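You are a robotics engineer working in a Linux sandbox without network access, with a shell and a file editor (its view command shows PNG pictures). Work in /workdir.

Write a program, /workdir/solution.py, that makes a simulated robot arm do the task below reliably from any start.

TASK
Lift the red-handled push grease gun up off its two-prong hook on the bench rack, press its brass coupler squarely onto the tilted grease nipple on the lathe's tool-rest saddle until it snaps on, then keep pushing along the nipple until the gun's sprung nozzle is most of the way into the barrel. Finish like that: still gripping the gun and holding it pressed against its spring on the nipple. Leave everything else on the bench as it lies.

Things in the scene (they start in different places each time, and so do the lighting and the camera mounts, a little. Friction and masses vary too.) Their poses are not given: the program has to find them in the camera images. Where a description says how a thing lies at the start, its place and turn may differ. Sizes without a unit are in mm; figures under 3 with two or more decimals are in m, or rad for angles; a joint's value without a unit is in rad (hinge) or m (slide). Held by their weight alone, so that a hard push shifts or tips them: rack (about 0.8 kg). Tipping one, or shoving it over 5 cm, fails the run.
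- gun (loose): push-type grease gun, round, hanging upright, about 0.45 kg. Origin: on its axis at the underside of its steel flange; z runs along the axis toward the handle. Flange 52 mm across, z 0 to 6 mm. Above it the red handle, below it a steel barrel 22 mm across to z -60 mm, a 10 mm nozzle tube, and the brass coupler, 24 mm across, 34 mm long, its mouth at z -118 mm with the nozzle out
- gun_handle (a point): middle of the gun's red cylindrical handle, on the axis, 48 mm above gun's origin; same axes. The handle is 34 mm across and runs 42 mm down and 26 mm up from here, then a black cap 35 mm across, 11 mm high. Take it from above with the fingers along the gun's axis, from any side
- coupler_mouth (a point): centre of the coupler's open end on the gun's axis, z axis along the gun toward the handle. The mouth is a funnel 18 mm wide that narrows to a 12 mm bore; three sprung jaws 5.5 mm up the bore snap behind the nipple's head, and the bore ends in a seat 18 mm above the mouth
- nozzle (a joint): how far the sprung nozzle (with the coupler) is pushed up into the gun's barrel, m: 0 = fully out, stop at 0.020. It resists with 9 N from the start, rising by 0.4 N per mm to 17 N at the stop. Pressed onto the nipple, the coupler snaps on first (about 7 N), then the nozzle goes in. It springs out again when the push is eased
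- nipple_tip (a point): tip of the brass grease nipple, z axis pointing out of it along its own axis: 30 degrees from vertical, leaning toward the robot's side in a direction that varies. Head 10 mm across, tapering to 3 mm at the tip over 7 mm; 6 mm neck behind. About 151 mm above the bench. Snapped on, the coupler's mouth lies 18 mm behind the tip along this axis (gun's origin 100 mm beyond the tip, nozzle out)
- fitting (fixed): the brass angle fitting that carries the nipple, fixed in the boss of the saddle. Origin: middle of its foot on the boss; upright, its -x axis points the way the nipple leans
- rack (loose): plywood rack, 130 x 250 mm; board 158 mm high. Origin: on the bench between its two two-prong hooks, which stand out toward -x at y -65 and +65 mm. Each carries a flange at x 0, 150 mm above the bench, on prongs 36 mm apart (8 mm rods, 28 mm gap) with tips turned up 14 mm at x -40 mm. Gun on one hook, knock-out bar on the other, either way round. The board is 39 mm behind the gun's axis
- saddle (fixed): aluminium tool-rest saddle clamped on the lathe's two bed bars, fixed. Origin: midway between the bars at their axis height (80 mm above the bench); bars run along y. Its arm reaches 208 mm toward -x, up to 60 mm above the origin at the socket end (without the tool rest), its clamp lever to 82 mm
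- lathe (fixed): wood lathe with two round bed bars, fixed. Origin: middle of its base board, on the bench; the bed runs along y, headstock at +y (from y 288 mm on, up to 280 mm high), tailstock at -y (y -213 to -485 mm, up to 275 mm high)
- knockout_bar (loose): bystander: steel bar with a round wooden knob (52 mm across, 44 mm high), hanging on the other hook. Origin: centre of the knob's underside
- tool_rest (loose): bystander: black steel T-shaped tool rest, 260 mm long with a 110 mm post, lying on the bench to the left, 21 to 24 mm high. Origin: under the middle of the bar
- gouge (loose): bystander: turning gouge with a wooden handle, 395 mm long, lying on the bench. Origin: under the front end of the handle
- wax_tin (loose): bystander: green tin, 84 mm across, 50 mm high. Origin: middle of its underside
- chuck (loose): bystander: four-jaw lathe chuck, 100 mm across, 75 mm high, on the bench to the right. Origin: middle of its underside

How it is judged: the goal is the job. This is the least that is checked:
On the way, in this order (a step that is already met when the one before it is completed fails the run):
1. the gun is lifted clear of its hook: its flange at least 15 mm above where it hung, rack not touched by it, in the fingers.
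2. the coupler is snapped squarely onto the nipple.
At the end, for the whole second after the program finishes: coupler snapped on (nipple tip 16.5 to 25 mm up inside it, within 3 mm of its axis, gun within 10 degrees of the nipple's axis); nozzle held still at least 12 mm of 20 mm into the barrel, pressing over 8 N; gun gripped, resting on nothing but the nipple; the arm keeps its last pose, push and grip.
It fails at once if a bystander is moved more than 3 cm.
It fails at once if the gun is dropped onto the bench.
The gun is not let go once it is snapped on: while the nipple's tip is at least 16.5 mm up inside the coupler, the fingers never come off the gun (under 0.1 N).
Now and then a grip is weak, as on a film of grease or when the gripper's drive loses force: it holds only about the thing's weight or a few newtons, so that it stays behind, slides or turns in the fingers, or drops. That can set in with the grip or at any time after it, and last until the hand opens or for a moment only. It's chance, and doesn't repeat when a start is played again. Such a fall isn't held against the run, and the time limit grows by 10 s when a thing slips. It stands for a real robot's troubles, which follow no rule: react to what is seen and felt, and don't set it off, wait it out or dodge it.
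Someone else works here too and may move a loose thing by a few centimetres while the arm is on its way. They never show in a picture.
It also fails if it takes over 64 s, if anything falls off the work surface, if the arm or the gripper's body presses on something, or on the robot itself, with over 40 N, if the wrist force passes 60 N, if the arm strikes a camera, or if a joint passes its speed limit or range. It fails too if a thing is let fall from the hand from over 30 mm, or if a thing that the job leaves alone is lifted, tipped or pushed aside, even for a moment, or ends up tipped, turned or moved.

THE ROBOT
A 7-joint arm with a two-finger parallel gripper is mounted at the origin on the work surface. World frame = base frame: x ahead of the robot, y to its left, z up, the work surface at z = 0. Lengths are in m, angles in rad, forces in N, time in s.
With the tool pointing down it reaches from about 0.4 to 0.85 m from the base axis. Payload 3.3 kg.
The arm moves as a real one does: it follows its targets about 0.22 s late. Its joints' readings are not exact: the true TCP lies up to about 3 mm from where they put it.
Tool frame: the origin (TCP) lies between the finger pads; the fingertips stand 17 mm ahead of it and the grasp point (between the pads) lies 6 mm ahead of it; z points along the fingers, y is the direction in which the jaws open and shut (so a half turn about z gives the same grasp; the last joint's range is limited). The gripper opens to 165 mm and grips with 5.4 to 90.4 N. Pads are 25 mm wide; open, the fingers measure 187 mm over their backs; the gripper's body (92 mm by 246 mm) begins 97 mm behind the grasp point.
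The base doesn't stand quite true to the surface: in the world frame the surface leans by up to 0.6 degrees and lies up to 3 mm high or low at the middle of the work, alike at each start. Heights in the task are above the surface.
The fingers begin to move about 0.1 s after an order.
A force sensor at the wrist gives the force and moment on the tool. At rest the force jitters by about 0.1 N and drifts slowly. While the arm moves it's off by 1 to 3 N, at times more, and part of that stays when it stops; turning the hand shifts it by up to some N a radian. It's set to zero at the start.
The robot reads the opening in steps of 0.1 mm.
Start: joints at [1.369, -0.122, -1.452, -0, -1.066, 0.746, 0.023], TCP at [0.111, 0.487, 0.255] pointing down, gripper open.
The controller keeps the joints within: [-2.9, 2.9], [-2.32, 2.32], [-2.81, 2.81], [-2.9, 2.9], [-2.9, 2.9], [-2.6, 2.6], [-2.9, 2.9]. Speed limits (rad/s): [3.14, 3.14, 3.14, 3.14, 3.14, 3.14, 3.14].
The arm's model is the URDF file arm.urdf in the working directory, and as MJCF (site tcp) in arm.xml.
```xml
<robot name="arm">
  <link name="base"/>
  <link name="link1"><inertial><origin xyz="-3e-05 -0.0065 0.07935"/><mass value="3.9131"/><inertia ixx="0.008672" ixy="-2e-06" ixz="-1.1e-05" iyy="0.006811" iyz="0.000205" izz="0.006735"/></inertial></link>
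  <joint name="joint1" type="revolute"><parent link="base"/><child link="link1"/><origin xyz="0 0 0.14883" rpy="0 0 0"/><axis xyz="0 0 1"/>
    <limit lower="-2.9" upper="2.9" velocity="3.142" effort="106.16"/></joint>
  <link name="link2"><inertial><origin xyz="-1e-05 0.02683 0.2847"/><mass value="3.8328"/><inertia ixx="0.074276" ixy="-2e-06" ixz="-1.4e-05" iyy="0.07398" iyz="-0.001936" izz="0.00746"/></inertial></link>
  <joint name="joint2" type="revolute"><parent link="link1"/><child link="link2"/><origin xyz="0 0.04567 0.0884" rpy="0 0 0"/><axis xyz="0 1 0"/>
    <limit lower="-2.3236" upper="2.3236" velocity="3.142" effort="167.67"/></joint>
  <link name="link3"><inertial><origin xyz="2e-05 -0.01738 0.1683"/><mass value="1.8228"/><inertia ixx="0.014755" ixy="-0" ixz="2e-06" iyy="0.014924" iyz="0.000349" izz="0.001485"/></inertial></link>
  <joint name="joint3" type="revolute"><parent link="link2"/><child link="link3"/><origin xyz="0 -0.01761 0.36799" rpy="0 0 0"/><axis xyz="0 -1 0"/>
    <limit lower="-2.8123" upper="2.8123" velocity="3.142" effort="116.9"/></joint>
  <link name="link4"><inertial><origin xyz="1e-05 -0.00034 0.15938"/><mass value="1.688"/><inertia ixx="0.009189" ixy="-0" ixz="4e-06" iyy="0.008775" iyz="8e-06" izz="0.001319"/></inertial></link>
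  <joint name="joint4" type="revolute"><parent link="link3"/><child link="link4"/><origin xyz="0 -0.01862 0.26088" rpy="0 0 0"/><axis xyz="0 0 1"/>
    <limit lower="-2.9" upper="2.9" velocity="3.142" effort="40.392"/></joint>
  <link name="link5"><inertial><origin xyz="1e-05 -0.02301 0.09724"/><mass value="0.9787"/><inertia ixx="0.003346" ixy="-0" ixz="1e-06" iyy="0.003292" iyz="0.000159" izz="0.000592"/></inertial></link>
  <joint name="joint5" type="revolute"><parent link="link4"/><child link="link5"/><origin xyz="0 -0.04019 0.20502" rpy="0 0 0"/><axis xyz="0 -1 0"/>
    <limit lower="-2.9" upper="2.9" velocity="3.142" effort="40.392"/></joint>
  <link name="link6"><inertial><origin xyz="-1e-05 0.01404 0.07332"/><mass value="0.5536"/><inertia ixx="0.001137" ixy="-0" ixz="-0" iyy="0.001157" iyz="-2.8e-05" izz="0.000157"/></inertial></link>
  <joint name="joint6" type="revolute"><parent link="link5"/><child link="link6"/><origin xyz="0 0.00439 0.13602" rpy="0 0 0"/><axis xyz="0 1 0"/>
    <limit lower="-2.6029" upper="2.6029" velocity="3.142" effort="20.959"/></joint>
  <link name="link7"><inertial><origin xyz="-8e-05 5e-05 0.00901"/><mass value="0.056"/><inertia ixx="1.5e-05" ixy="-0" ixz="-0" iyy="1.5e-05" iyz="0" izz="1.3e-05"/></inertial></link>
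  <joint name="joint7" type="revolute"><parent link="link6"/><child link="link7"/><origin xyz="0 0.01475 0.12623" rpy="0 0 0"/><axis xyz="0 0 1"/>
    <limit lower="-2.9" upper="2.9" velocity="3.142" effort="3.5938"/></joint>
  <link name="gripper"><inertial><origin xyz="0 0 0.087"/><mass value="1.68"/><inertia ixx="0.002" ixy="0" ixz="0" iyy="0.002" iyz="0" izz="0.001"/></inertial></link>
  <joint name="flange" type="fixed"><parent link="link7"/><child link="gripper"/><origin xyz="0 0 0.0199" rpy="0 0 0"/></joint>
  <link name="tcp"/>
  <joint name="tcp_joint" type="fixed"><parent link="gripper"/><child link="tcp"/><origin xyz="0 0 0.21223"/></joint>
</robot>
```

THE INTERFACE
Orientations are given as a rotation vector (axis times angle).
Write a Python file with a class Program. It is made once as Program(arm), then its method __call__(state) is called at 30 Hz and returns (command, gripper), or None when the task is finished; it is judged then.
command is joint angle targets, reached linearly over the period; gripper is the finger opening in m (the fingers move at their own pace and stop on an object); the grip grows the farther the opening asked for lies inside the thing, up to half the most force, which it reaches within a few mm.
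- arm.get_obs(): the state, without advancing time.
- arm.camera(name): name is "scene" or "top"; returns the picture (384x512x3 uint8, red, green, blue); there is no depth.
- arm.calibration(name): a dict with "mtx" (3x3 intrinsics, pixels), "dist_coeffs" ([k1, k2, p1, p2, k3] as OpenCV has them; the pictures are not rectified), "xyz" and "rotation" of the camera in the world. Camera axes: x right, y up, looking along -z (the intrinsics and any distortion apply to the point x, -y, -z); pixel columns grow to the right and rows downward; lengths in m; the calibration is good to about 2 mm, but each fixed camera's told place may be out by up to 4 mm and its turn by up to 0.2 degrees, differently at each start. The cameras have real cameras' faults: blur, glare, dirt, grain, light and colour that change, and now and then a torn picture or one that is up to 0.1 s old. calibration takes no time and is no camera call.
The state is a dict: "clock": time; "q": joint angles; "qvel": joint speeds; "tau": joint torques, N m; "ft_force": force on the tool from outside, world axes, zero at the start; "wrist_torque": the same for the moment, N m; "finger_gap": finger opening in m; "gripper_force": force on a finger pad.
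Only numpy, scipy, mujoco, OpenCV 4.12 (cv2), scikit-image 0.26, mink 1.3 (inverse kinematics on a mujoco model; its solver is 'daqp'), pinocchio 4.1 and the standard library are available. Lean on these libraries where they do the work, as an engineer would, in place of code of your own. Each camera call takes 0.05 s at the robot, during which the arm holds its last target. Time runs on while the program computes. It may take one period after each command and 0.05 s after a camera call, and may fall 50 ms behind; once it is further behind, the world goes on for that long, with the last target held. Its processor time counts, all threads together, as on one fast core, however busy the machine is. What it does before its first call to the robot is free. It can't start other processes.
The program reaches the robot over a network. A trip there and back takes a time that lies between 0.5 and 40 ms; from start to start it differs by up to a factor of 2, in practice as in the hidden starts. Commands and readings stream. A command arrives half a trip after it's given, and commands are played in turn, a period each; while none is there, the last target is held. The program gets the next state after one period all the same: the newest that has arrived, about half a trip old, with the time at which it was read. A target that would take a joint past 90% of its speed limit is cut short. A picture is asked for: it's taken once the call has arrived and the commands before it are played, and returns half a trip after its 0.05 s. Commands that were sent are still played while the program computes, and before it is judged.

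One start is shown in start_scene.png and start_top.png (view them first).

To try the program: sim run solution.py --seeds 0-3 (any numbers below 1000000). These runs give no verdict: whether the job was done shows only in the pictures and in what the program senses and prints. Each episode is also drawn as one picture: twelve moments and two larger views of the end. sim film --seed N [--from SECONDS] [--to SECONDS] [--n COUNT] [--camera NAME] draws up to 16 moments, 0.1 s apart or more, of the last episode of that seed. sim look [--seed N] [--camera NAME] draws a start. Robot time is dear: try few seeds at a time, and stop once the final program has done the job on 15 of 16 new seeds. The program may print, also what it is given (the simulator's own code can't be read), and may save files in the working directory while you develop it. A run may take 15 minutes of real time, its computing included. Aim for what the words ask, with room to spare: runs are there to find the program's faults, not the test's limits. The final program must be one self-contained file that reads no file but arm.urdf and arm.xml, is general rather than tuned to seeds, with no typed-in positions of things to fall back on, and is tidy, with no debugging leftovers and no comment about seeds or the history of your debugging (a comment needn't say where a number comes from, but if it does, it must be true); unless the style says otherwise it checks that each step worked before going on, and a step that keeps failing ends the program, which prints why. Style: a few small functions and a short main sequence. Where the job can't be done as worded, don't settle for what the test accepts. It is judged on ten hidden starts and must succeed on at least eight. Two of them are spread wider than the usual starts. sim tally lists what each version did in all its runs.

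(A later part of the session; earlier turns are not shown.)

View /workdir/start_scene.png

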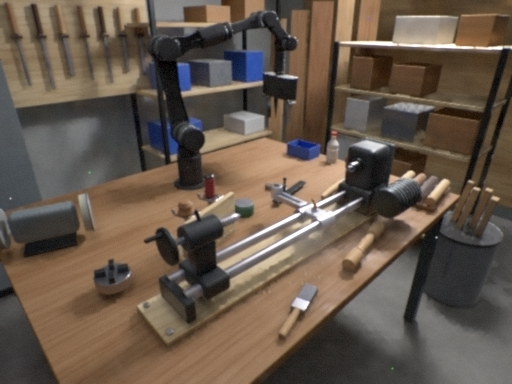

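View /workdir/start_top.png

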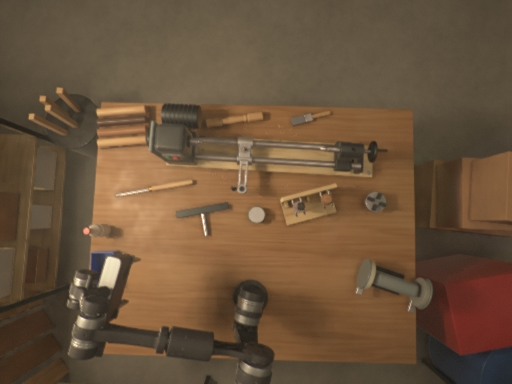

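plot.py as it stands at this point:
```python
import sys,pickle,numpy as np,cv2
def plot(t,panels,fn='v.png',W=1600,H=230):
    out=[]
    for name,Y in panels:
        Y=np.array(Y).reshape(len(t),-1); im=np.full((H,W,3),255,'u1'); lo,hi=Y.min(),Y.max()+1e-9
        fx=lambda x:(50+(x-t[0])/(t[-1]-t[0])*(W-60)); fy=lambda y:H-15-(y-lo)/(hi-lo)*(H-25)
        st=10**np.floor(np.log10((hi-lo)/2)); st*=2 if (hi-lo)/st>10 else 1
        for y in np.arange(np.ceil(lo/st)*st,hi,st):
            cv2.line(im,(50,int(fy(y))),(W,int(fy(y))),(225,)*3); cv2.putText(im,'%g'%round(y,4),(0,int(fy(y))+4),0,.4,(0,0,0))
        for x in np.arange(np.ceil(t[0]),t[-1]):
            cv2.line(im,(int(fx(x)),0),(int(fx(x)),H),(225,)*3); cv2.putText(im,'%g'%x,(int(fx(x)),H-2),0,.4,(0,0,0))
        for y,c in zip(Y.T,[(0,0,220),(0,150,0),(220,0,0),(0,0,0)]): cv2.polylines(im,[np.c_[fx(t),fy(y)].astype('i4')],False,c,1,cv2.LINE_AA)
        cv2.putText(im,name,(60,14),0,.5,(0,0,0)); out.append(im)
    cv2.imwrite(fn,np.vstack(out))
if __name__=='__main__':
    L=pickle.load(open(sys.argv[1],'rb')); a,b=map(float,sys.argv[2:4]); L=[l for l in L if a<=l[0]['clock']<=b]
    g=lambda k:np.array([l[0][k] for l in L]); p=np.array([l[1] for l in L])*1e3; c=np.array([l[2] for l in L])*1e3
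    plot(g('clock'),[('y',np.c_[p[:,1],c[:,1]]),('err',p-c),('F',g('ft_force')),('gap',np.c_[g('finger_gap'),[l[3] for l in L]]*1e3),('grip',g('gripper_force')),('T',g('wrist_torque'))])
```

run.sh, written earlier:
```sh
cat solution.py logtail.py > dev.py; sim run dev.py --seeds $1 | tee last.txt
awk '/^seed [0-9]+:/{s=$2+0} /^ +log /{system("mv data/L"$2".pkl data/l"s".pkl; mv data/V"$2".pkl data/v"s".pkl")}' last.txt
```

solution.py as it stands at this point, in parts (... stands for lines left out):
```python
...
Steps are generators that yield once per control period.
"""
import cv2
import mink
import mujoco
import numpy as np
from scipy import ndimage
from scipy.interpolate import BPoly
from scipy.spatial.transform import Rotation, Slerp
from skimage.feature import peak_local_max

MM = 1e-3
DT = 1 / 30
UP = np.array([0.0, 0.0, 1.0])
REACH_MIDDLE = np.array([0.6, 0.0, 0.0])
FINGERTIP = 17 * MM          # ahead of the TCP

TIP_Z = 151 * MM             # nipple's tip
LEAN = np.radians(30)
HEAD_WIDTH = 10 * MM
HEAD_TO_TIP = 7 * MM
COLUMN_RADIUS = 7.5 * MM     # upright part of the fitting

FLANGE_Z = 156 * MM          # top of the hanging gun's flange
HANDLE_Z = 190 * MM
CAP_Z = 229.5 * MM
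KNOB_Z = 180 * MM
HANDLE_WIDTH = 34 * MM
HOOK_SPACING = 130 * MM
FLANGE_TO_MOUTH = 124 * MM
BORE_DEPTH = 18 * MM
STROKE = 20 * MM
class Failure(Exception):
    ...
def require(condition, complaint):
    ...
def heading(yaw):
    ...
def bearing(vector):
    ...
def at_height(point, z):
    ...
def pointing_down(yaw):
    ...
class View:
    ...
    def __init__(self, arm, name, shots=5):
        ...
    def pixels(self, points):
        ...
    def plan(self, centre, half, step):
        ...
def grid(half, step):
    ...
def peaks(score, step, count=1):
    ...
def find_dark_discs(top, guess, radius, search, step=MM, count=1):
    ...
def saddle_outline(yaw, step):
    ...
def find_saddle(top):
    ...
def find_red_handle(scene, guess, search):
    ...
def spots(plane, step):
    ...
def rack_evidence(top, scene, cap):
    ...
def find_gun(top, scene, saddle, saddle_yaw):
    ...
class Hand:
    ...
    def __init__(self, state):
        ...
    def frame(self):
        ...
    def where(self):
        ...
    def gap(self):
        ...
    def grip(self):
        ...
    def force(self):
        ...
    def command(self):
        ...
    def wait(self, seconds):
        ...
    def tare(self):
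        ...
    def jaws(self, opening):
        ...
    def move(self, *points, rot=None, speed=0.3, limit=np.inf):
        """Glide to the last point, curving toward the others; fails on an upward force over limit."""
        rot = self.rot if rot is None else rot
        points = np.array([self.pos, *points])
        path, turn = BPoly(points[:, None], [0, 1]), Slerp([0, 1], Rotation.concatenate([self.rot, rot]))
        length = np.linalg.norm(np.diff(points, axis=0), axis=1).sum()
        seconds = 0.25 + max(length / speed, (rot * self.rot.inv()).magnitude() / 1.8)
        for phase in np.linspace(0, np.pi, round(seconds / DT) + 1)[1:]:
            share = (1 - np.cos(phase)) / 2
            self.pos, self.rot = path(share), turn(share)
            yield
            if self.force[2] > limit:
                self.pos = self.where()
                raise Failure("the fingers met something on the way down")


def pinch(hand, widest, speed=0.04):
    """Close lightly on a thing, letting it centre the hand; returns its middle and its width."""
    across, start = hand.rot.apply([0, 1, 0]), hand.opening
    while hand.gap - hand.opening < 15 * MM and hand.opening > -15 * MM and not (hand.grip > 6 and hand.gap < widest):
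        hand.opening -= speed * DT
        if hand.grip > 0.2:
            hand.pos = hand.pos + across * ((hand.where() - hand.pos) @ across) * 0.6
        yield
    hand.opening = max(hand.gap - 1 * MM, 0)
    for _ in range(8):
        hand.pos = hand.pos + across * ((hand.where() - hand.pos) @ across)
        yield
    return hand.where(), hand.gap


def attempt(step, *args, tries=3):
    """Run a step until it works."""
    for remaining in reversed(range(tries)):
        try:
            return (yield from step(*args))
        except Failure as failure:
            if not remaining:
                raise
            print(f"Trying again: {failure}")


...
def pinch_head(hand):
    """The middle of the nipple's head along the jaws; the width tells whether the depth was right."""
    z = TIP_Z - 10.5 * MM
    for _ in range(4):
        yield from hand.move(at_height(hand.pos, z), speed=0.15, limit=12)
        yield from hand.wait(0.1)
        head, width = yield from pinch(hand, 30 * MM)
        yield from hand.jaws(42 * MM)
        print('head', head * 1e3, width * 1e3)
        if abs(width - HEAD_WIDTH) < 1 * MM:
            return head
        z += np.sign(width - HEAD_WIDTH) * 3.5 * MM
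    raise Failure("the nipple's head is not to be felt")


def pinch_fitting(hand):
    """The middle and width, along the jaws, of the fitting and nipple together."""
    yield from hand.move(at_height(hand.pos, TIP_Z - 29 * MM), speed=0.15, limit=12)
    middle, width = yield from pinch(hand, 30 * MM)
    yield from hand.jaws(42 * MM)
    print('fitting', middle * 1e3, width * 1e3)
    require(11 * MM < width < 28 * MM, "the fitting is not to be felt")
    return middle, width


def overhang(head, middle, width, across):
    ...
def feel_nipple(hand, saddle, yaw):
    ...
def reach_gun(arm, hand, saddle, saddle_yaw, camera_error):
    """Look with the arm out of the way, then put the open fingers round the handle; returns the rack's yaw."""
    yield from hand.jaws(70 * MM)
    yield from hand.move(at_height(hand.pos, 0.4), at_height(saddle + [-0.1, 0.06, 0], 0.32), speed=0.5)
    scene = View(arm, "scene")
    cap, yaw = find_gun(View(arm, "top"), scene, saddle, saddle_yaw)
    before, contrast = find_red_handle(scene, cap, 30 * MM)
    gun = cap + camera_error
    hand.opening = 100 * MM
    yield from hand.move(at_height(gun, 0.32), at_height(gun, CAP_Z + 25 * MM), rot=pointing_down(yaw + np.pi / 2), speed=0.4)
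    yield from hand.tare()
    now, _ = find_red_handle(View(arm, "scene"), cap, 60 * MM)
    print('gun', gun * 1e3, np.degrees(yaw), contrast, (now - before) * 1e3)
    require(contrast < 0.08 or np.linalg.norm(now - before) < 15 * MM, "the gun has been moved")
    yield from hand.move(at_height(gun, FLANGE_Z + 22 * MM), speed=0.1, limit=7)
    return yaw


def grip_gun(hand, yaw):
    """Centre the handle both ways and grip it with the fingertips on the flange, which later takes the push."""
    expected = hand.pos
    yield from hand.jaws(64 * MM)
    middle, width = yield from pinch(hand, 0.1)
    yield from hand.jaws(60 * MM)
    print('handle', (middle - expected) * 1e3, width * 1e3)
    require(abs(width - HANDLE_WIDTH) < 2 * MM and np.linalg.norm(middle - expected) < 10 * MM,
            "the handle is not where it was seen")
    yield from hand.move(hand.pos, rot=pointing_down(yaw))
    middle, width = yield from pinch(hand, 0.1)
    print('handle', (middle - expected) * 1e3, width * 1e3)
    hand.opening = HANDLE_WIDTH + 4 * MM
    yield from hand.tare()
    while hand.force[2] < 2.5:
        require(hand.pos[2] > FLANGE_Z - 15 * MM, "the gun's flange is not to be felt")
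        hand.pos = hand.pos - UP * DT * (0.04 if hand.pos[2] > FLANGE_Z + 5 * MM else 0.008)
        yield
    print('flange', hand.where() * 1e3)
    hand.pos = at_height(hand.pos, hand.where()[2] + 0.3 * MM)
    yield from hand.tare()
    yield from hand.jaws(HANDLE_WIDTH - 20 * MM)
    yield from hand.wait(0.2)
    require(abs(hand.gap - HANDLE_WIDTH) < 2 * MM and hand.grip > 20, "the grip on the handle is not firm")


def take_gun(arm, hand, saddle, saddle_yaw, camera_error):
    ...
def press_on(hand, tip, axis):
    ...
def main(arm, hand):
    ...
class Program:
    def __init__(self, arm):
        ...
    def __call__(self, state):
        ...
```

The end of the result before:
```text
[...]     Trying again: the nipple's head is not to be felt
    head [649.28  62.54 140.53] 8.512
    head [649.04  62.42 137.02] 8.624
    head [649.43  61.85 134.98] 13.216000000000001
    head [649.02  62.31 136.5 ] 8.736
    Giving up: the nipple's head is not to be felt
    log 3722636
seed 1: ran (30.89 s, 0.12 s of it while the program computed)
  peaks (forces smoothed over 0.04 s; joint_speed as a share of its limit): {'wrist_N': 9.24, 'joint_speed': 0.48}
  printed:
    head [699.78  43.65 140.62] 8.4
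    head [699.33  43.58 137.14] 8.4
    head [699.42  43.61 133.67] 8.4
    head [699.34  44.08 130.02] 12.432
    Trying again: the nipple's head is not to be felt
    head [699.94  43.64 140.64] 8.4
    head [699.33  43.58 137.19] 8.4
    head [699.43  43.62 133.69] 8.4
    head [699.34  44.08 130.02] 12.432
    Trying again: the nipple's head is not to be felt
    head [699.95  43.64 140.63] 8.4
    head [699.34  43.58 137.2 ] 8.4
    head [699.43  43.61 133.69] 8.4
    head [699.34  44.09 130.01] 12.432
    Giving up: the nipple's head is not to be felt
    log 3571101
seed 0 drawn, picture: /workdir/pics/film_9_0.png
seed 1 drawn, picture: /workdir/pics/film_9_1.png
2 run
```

```bash
cd /workdir; sed -i 's/^HEAD_WIDTH = 10 \* MM/HEAD_WIDTH = 8.8 * MM        # as the soft pads feel it/' solution.py; bash run.sh 0-1; python plot.py data/l0.pkl 3 60
```

View /workdir/v.png

```text
seed 0: ran (31.95 s, 0.61 s of it while the program computed)
  peaks (forces smoothed over 0.04 s; joint_speed as a share of its limit): {'wrist_N': 7.93, 'joint_speed': 0.69}
  printed:
    head [649.27  62.55 140.51] 8.512
    fitting [648.83  57.96 122.12] 16.8
    fitting [649.71  57.63 121.77] 16.8
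    head [645.2   57.98 140.51] 8.512
    lean [-5.13  5.78  0.  ] 7.7245026644794015 -48.41177535188931 [-4.42 -3.03 45.51]
    gun [ 426.58 -353.03  229.5 ] -23.68208772453846 0.26050147 [-6.  4.  0.]
    handle [ 0.16 -0.08  0.75] 83.328
    Trying again: the handle is not where it was seen
    gun [ 427.58 -354.03  229.5 ] -23.68208772453846 0.26266247 [ 6. -4.  0.]
    handle [ 0.14 -0.12  0.76] 83.328
    Trying again: the handle is not where it was seen
    gun [ 427.58 -354.03  229.5 ] -23.68208772453846 0.25966728 [ 6. -4.  0.]
    handle [ 0.14 -0.12  0.76] 83.328
    Giving up: the handle is not where it was seen
    log 3722636
seed 1: ran (30.72 s, 0.99 s of it while the program computed)
  peaks (forces smoothed over 0.04 s; joint_speed as a share of its limit): {'wrist_N': 9.24, 'joint_speed': 0.89}
  printed:
    head [699.78  43.65 140.62] 8.4
    fitting [699.48  44.11 122.07] 12.879999999999999
    fitting [704.87  44.03 121.73] 19.599999999999998
    head [698.86  44.23 140.57] 8.512
    lean [-8.28 -0.76 -0.  ] 8.311454165578613 5.221296563180774 [ 2.16 -8.62 45.57]
    gun [ 521.16 -222.62  229.5 ] 13.828650972280156 0.2639702 [0. 0. 0.]
    handle [ 0.16 -0.07  0.51] 81.76
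    Trying again: the handle is not where it was seen
    gun [ 520.16 -222.62  229.5 ] 13.828650972280156 0.2558576 [0. 0. 0.]
    handle [ 0.24 -0.11  1.08] 81.76
    Trying again: the handle is not where it was seen
    gun [ 521.16 -222.62  229.5 ] 13.828650972280156 0.2653383 [0. 0. 0.]
    handle [ 0.24 -0.11  1.07] 81.76
    Giving up: the handle is not where it was seen
    log 3571101
seed 0 drawn, picture: /workdir/pics/film_11_0.png
seed 1 drawn, picture: /workdir/pics/film_11_1.png
2 run
```

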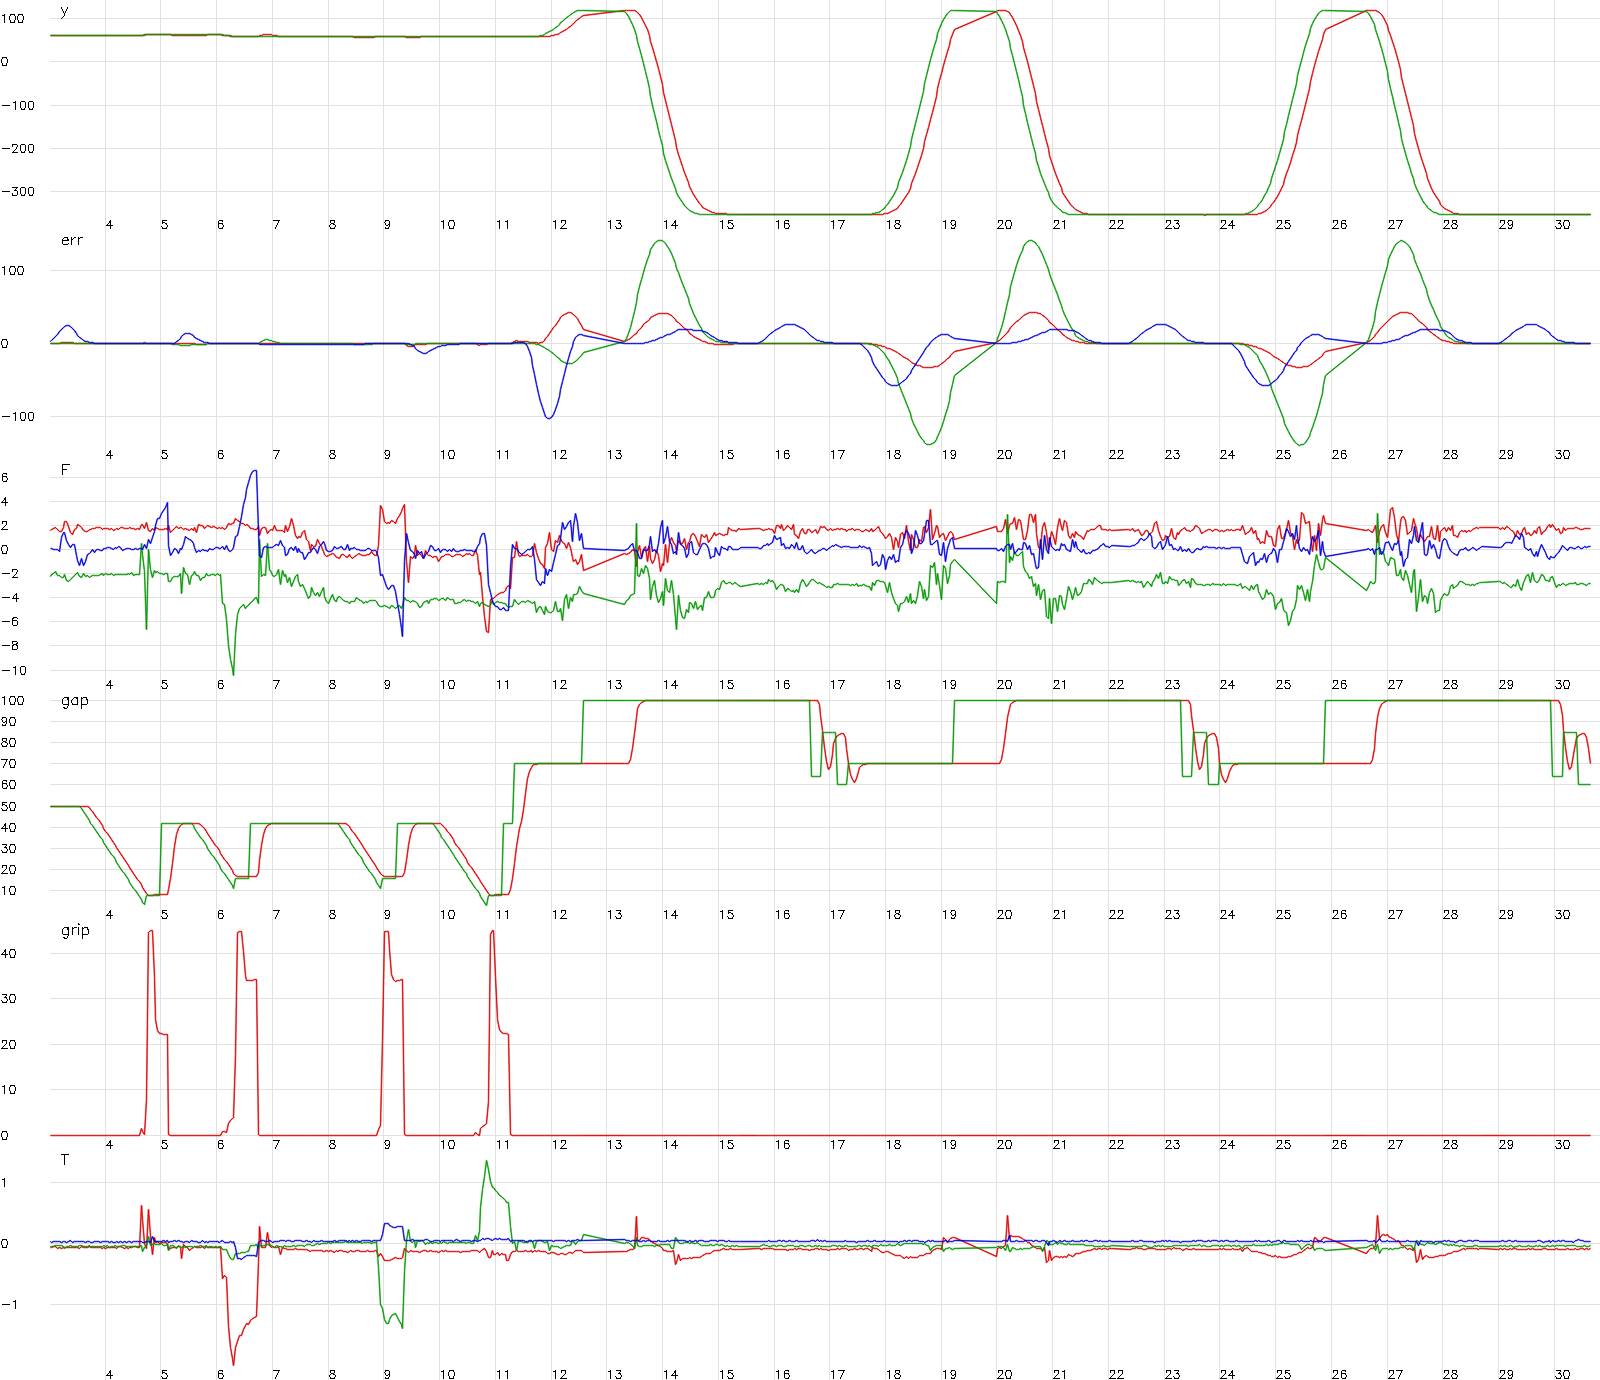

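```bash
cd /workdir; python - <<'E'
s=open('solution.py').read()
a=s.index('def pinch(hand'); b=s.index('def attempt')
s=s[:a]+'''def pinch(hand):
    """Close slowly on a thing, letting it centre the hand; returns its middle and its width."""
    across = hand.rot.apply([0, 1, 0])

    def give_way():
        if hand.grip > 0.2:
            hand.pos = hand.pos + across * ((hand.where() - hand.pos) @ across)

    while hand.grip < 8 and hand.opening > -5 * MM:
        hand.opening -= 0.04 * DT
        give_way()
        yield
    for _ in range(9):
        hand.opening = max(hand.opening, hand.gap - 2 * MM)
        give_way()
        yield
    return hand.where(), hand.gap


'''+s[b:]
s=s.replace("pinch(hand, 30 * MM)","pinch(hand)").replace("pinch(hand, 0.1)","pinch(hand)")
s=s.replace("COLUMN_RADIUS = 7.5 * MM     # upright part of the fitting","COLUMN_RADIUS = 6.7 * MM     # upright part of the fitting, likewise")
s=s.replace("at_height(hand.pos, 0.4), at_height(saddle + [-0.1, 0.06, 0], 0.32), speed=0.5)","at_height(hand.pos, 0.3), at_height(hand.pos, 0.3), at_height(saddle + [-0.1, 0.06, 0], 0.3), speed=0.3)")
s=s.replace('''        length = np.linalg.norm(np.diff(points, axis=0), axis=1).sum()
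        seconds = 0.25 + max(length / speed,''','''        knots = np.linspace(0, 1, 100)
        covered = cumulative_trapezoid(np.linalg.norm(path(knots, 1), axis=1), knots, initial=0)
        seconds = 0.25 + max(covered[-1] / speed,''').replace("path(share), turn","path(np.interp(share * covered[-1], covered, knots)), turn").replace("from scipy.interpolate","from scipy.integrate import cumulative_trapezoid\nfrom scipy.interpolate")
s=s.replace("HEAD_WIDTH = 8.8","HEAD_WIDTH = 8.5")
open('solution.py','w').write(s)
E
cat > pp.py <<'E'
from plot import *
for k,sd in enumerate(sys.argv[1:]):
    L=[l for l in pickle.load(open(f'data/l{sd}.pkl','rb')) if l[4] is not None]
    tip,ax=L[-1][4]; L=[l for l in L if np.linalg.norm(l[1]-tip-.11*ax)<.04 and l[0]['finger_gap']<.04]
    g=lambda k:np.array([l[0][k] for l in L]); p=np.array([l[1] for l in L])-tip; c=np.array([l[2] for l in L])-tip
    e2=np.cross(ax,[0,0,1]);e2/=np.linalg.norm(e2); B=np.c_[np.cross(e2,ax),e2,ax]
    F=(g('ft_force')-g('ft_force')[:4].mean(0))@B
    plot(g('clock'),[('depth',124-np.c_[p@ax,c@ax]*1e3),('F',F),('lat',np.c_[p@B[:,:2],c@B[:,:2]]*1e3)],fn=f'p{k}.png',H=250)
cv2.imwrite('v.png',np.vstack([cv2.imread(f'p{k}.png') for k in range(len(sys.argv)-1)]))
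E
bash run.sh 0-1; python pp.py 0 1
```

View /workdir/v.png

```text
seed 0: ran (38.79 s, 0.31 s of it while the program computed)
  peaks (forces smoothed over 0.04 s; joint_speed as a share of its limit): {'wrist_N': 22.24, 'joint_speed': 0.86}
  printed:
    head [649.27  62.59 140.51] 7.952000000000001
    fitting [648.83  57.95 122.12] 16.576
    fitting [649.74  57.69 121.74] 16.576
    head [645.18  57.99 140.56] 7.952000000000001
    lean [-5.83  6.56  0.  ] 8.770931975943979 -48.383613496502086 [-3.75 -3.76 45.56]
    gun [ 427.25 -353.76  229.5 ] -23.68208772453846 0.25205845 [-2.  0.  0.]
    handle [0.22 0.54 0.51] 33.376000000000005
    handle [ 0.22  0.5  -0.37] 33.376000000000005
    flange [ 427.42 -353.41  156.87]
    weight 10.350077543871436 45.32887216028939 0.033264
    tare [-0.43  0.86 -0.11]
    stop 0.03767067903378217 [-7.69  8.65 19.66] [ 0. -0.  0.]
    end 0.03597098584007731 17.25346427698652 0.06539815224505077
    log 3722636
seed 1: ran (38.08 s, 0.44 s of it while the program computed)
  peaks (forces smoothed over 0.04 s; joint_speed as a share of its limit): {'wrist_N': 19.68, 'joint_speed': 0.89}
  printed:
    head [699.78  43.64 140.62] 7.952000000000001
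    fitting [699.46  44.12 122.07] 12.879999999999999
    fitting [704.87  44.02 121.73] 19.599999999999998
    head [698.85  44.25 140.68] 8.175999999999998
    lean [-9.08 -0.81 -0.  ] 9.118614540342547 5.0660669406422265 [ 2.96 -8.59 45.68]
    gun [ 521.96 -222.59  229.5 ] 13.828650972280156 0.25707257 [0. 0. 0.]
    handle [ 0.42 -0.21  0.46] 33.376000000000005
    handle [ 0.03  0.07 -0.52] 33.376000000000005
    flange [ 522.08 -222.97  156.64]
    weight 10.624901400539343 45.411815107104836 0.033264
    tare [-0.35  0.14 -0.64]
    stop 0.03761218473294345 [-12.9   -1.11  18.62] [0. 0. 0.]
    end 0.0345315115784388 16.825416882162834 0.3634917053554815
    log 3571101
seed 0 drawn, picture: /workdir/pics/film_13_0.png
seed 1 drawn, picture: /workdir/pics/film_13_1.png
2 run
```

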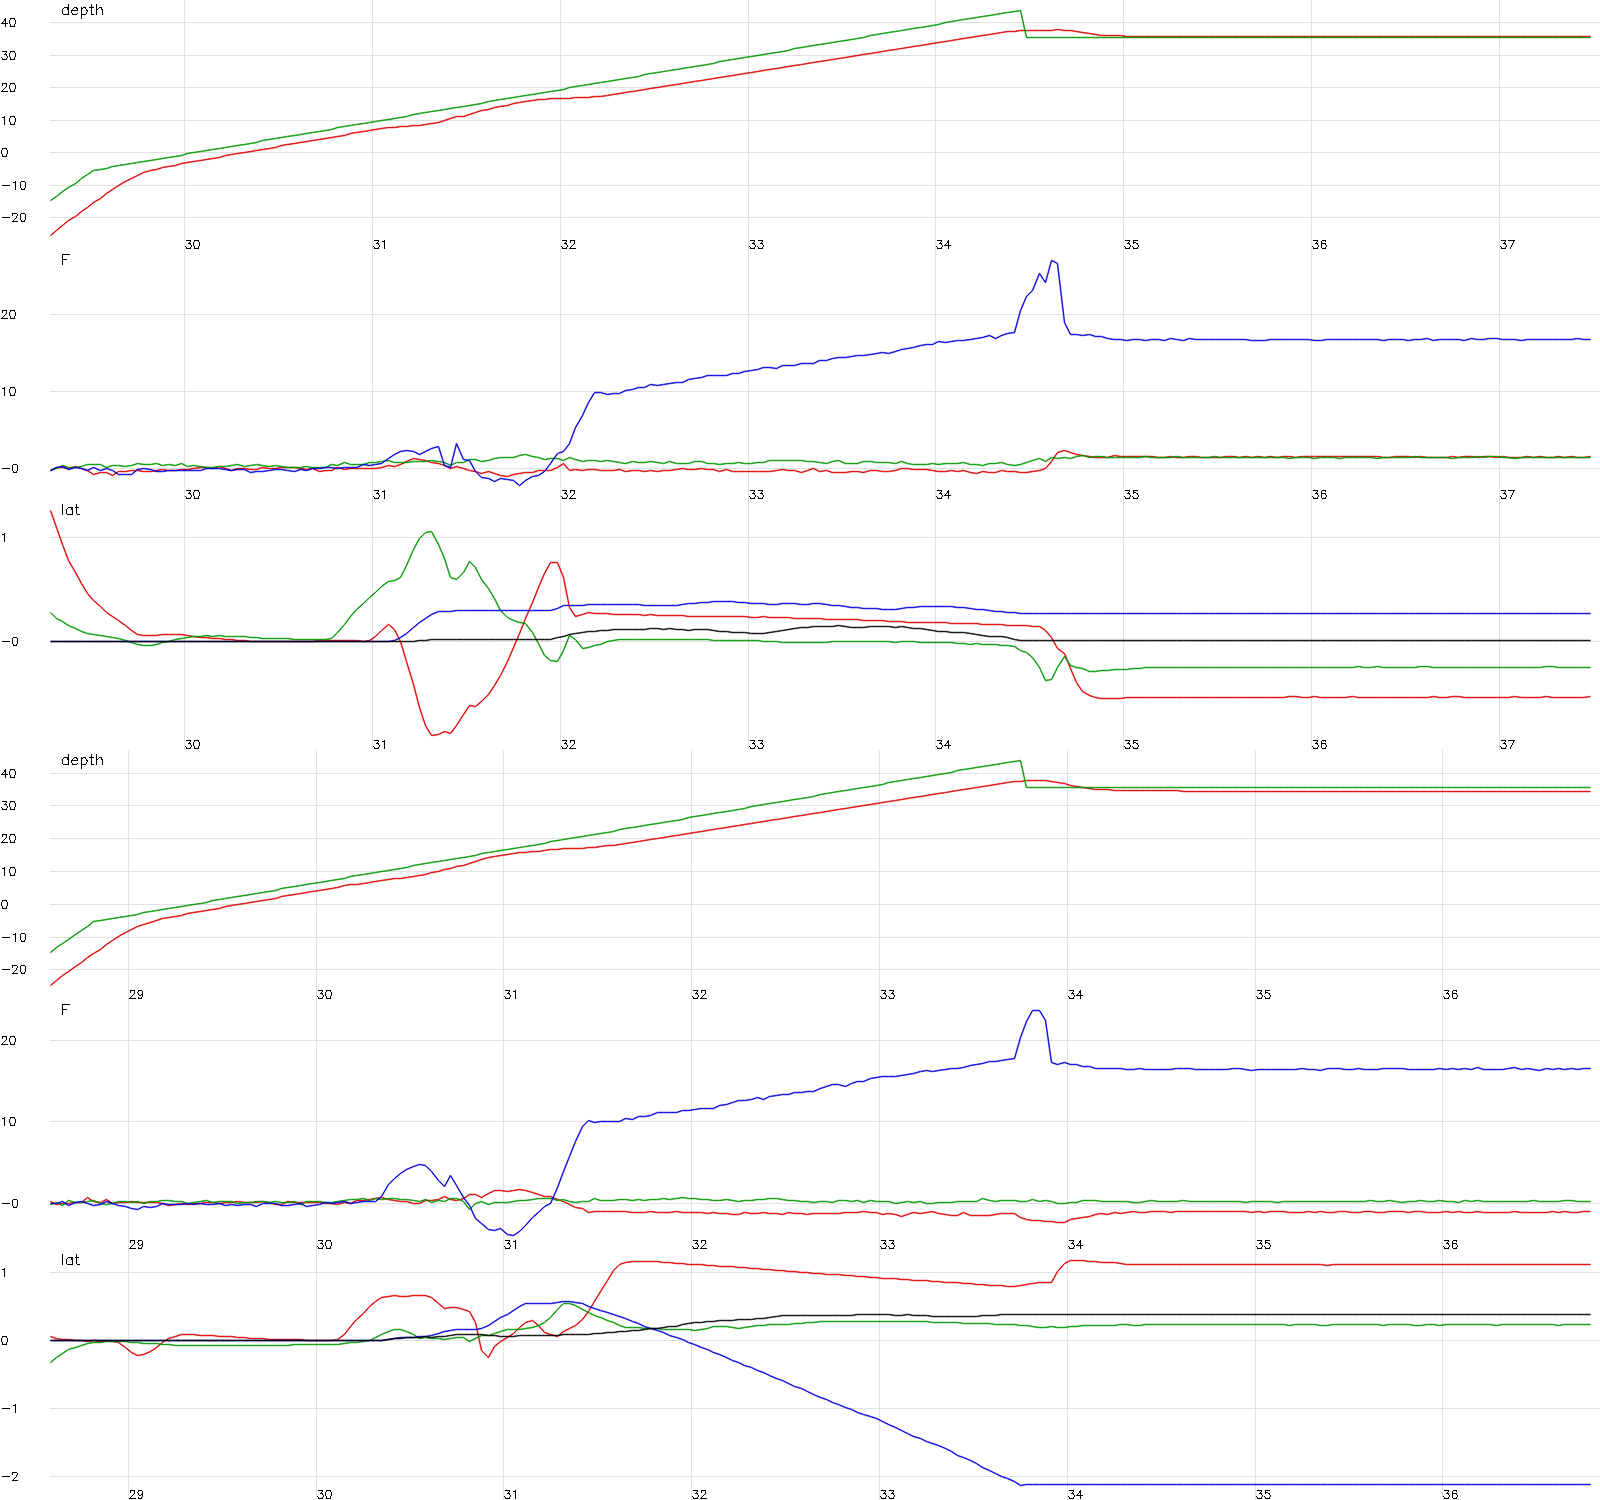

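```bash
cd /workdir; python -c "
import pickle,numpy as np
for s in 0,1:
    L=pickle.load(open(f'data/l{s}.pkl','rb')); v=np.array([l[0]['qvel'] for l in L]); t=np.array([l[0]['clock'] for l in L]); print(abs(v).max(0).round(2),t[abs(v).argmax(0)].round(1), L[-1][0]['q'].round(2))
"; python plot.py data/l1.pkl 16 29
```

View /workdir/pics/film_13_0.png

View /workdir/v.png

```text
[1.48 1.15 1.21 0.55 2.68 2.62 2.23] [ 1.4 28.4 28.3 27.4 28.4 28.4 14.2] [ 0.52  0.56 -0.87 -0.51 -2.68 -1.09  2.9 ]
[1.44 0.85 0.63 0.18 0.42 0.66 2.81] [ 1.4  1.9 27.1 26.6  1.8 27.2 14.4] [ 0.07 -0.28 -1.74  0.01 -0.84  0.31  1.55]
```

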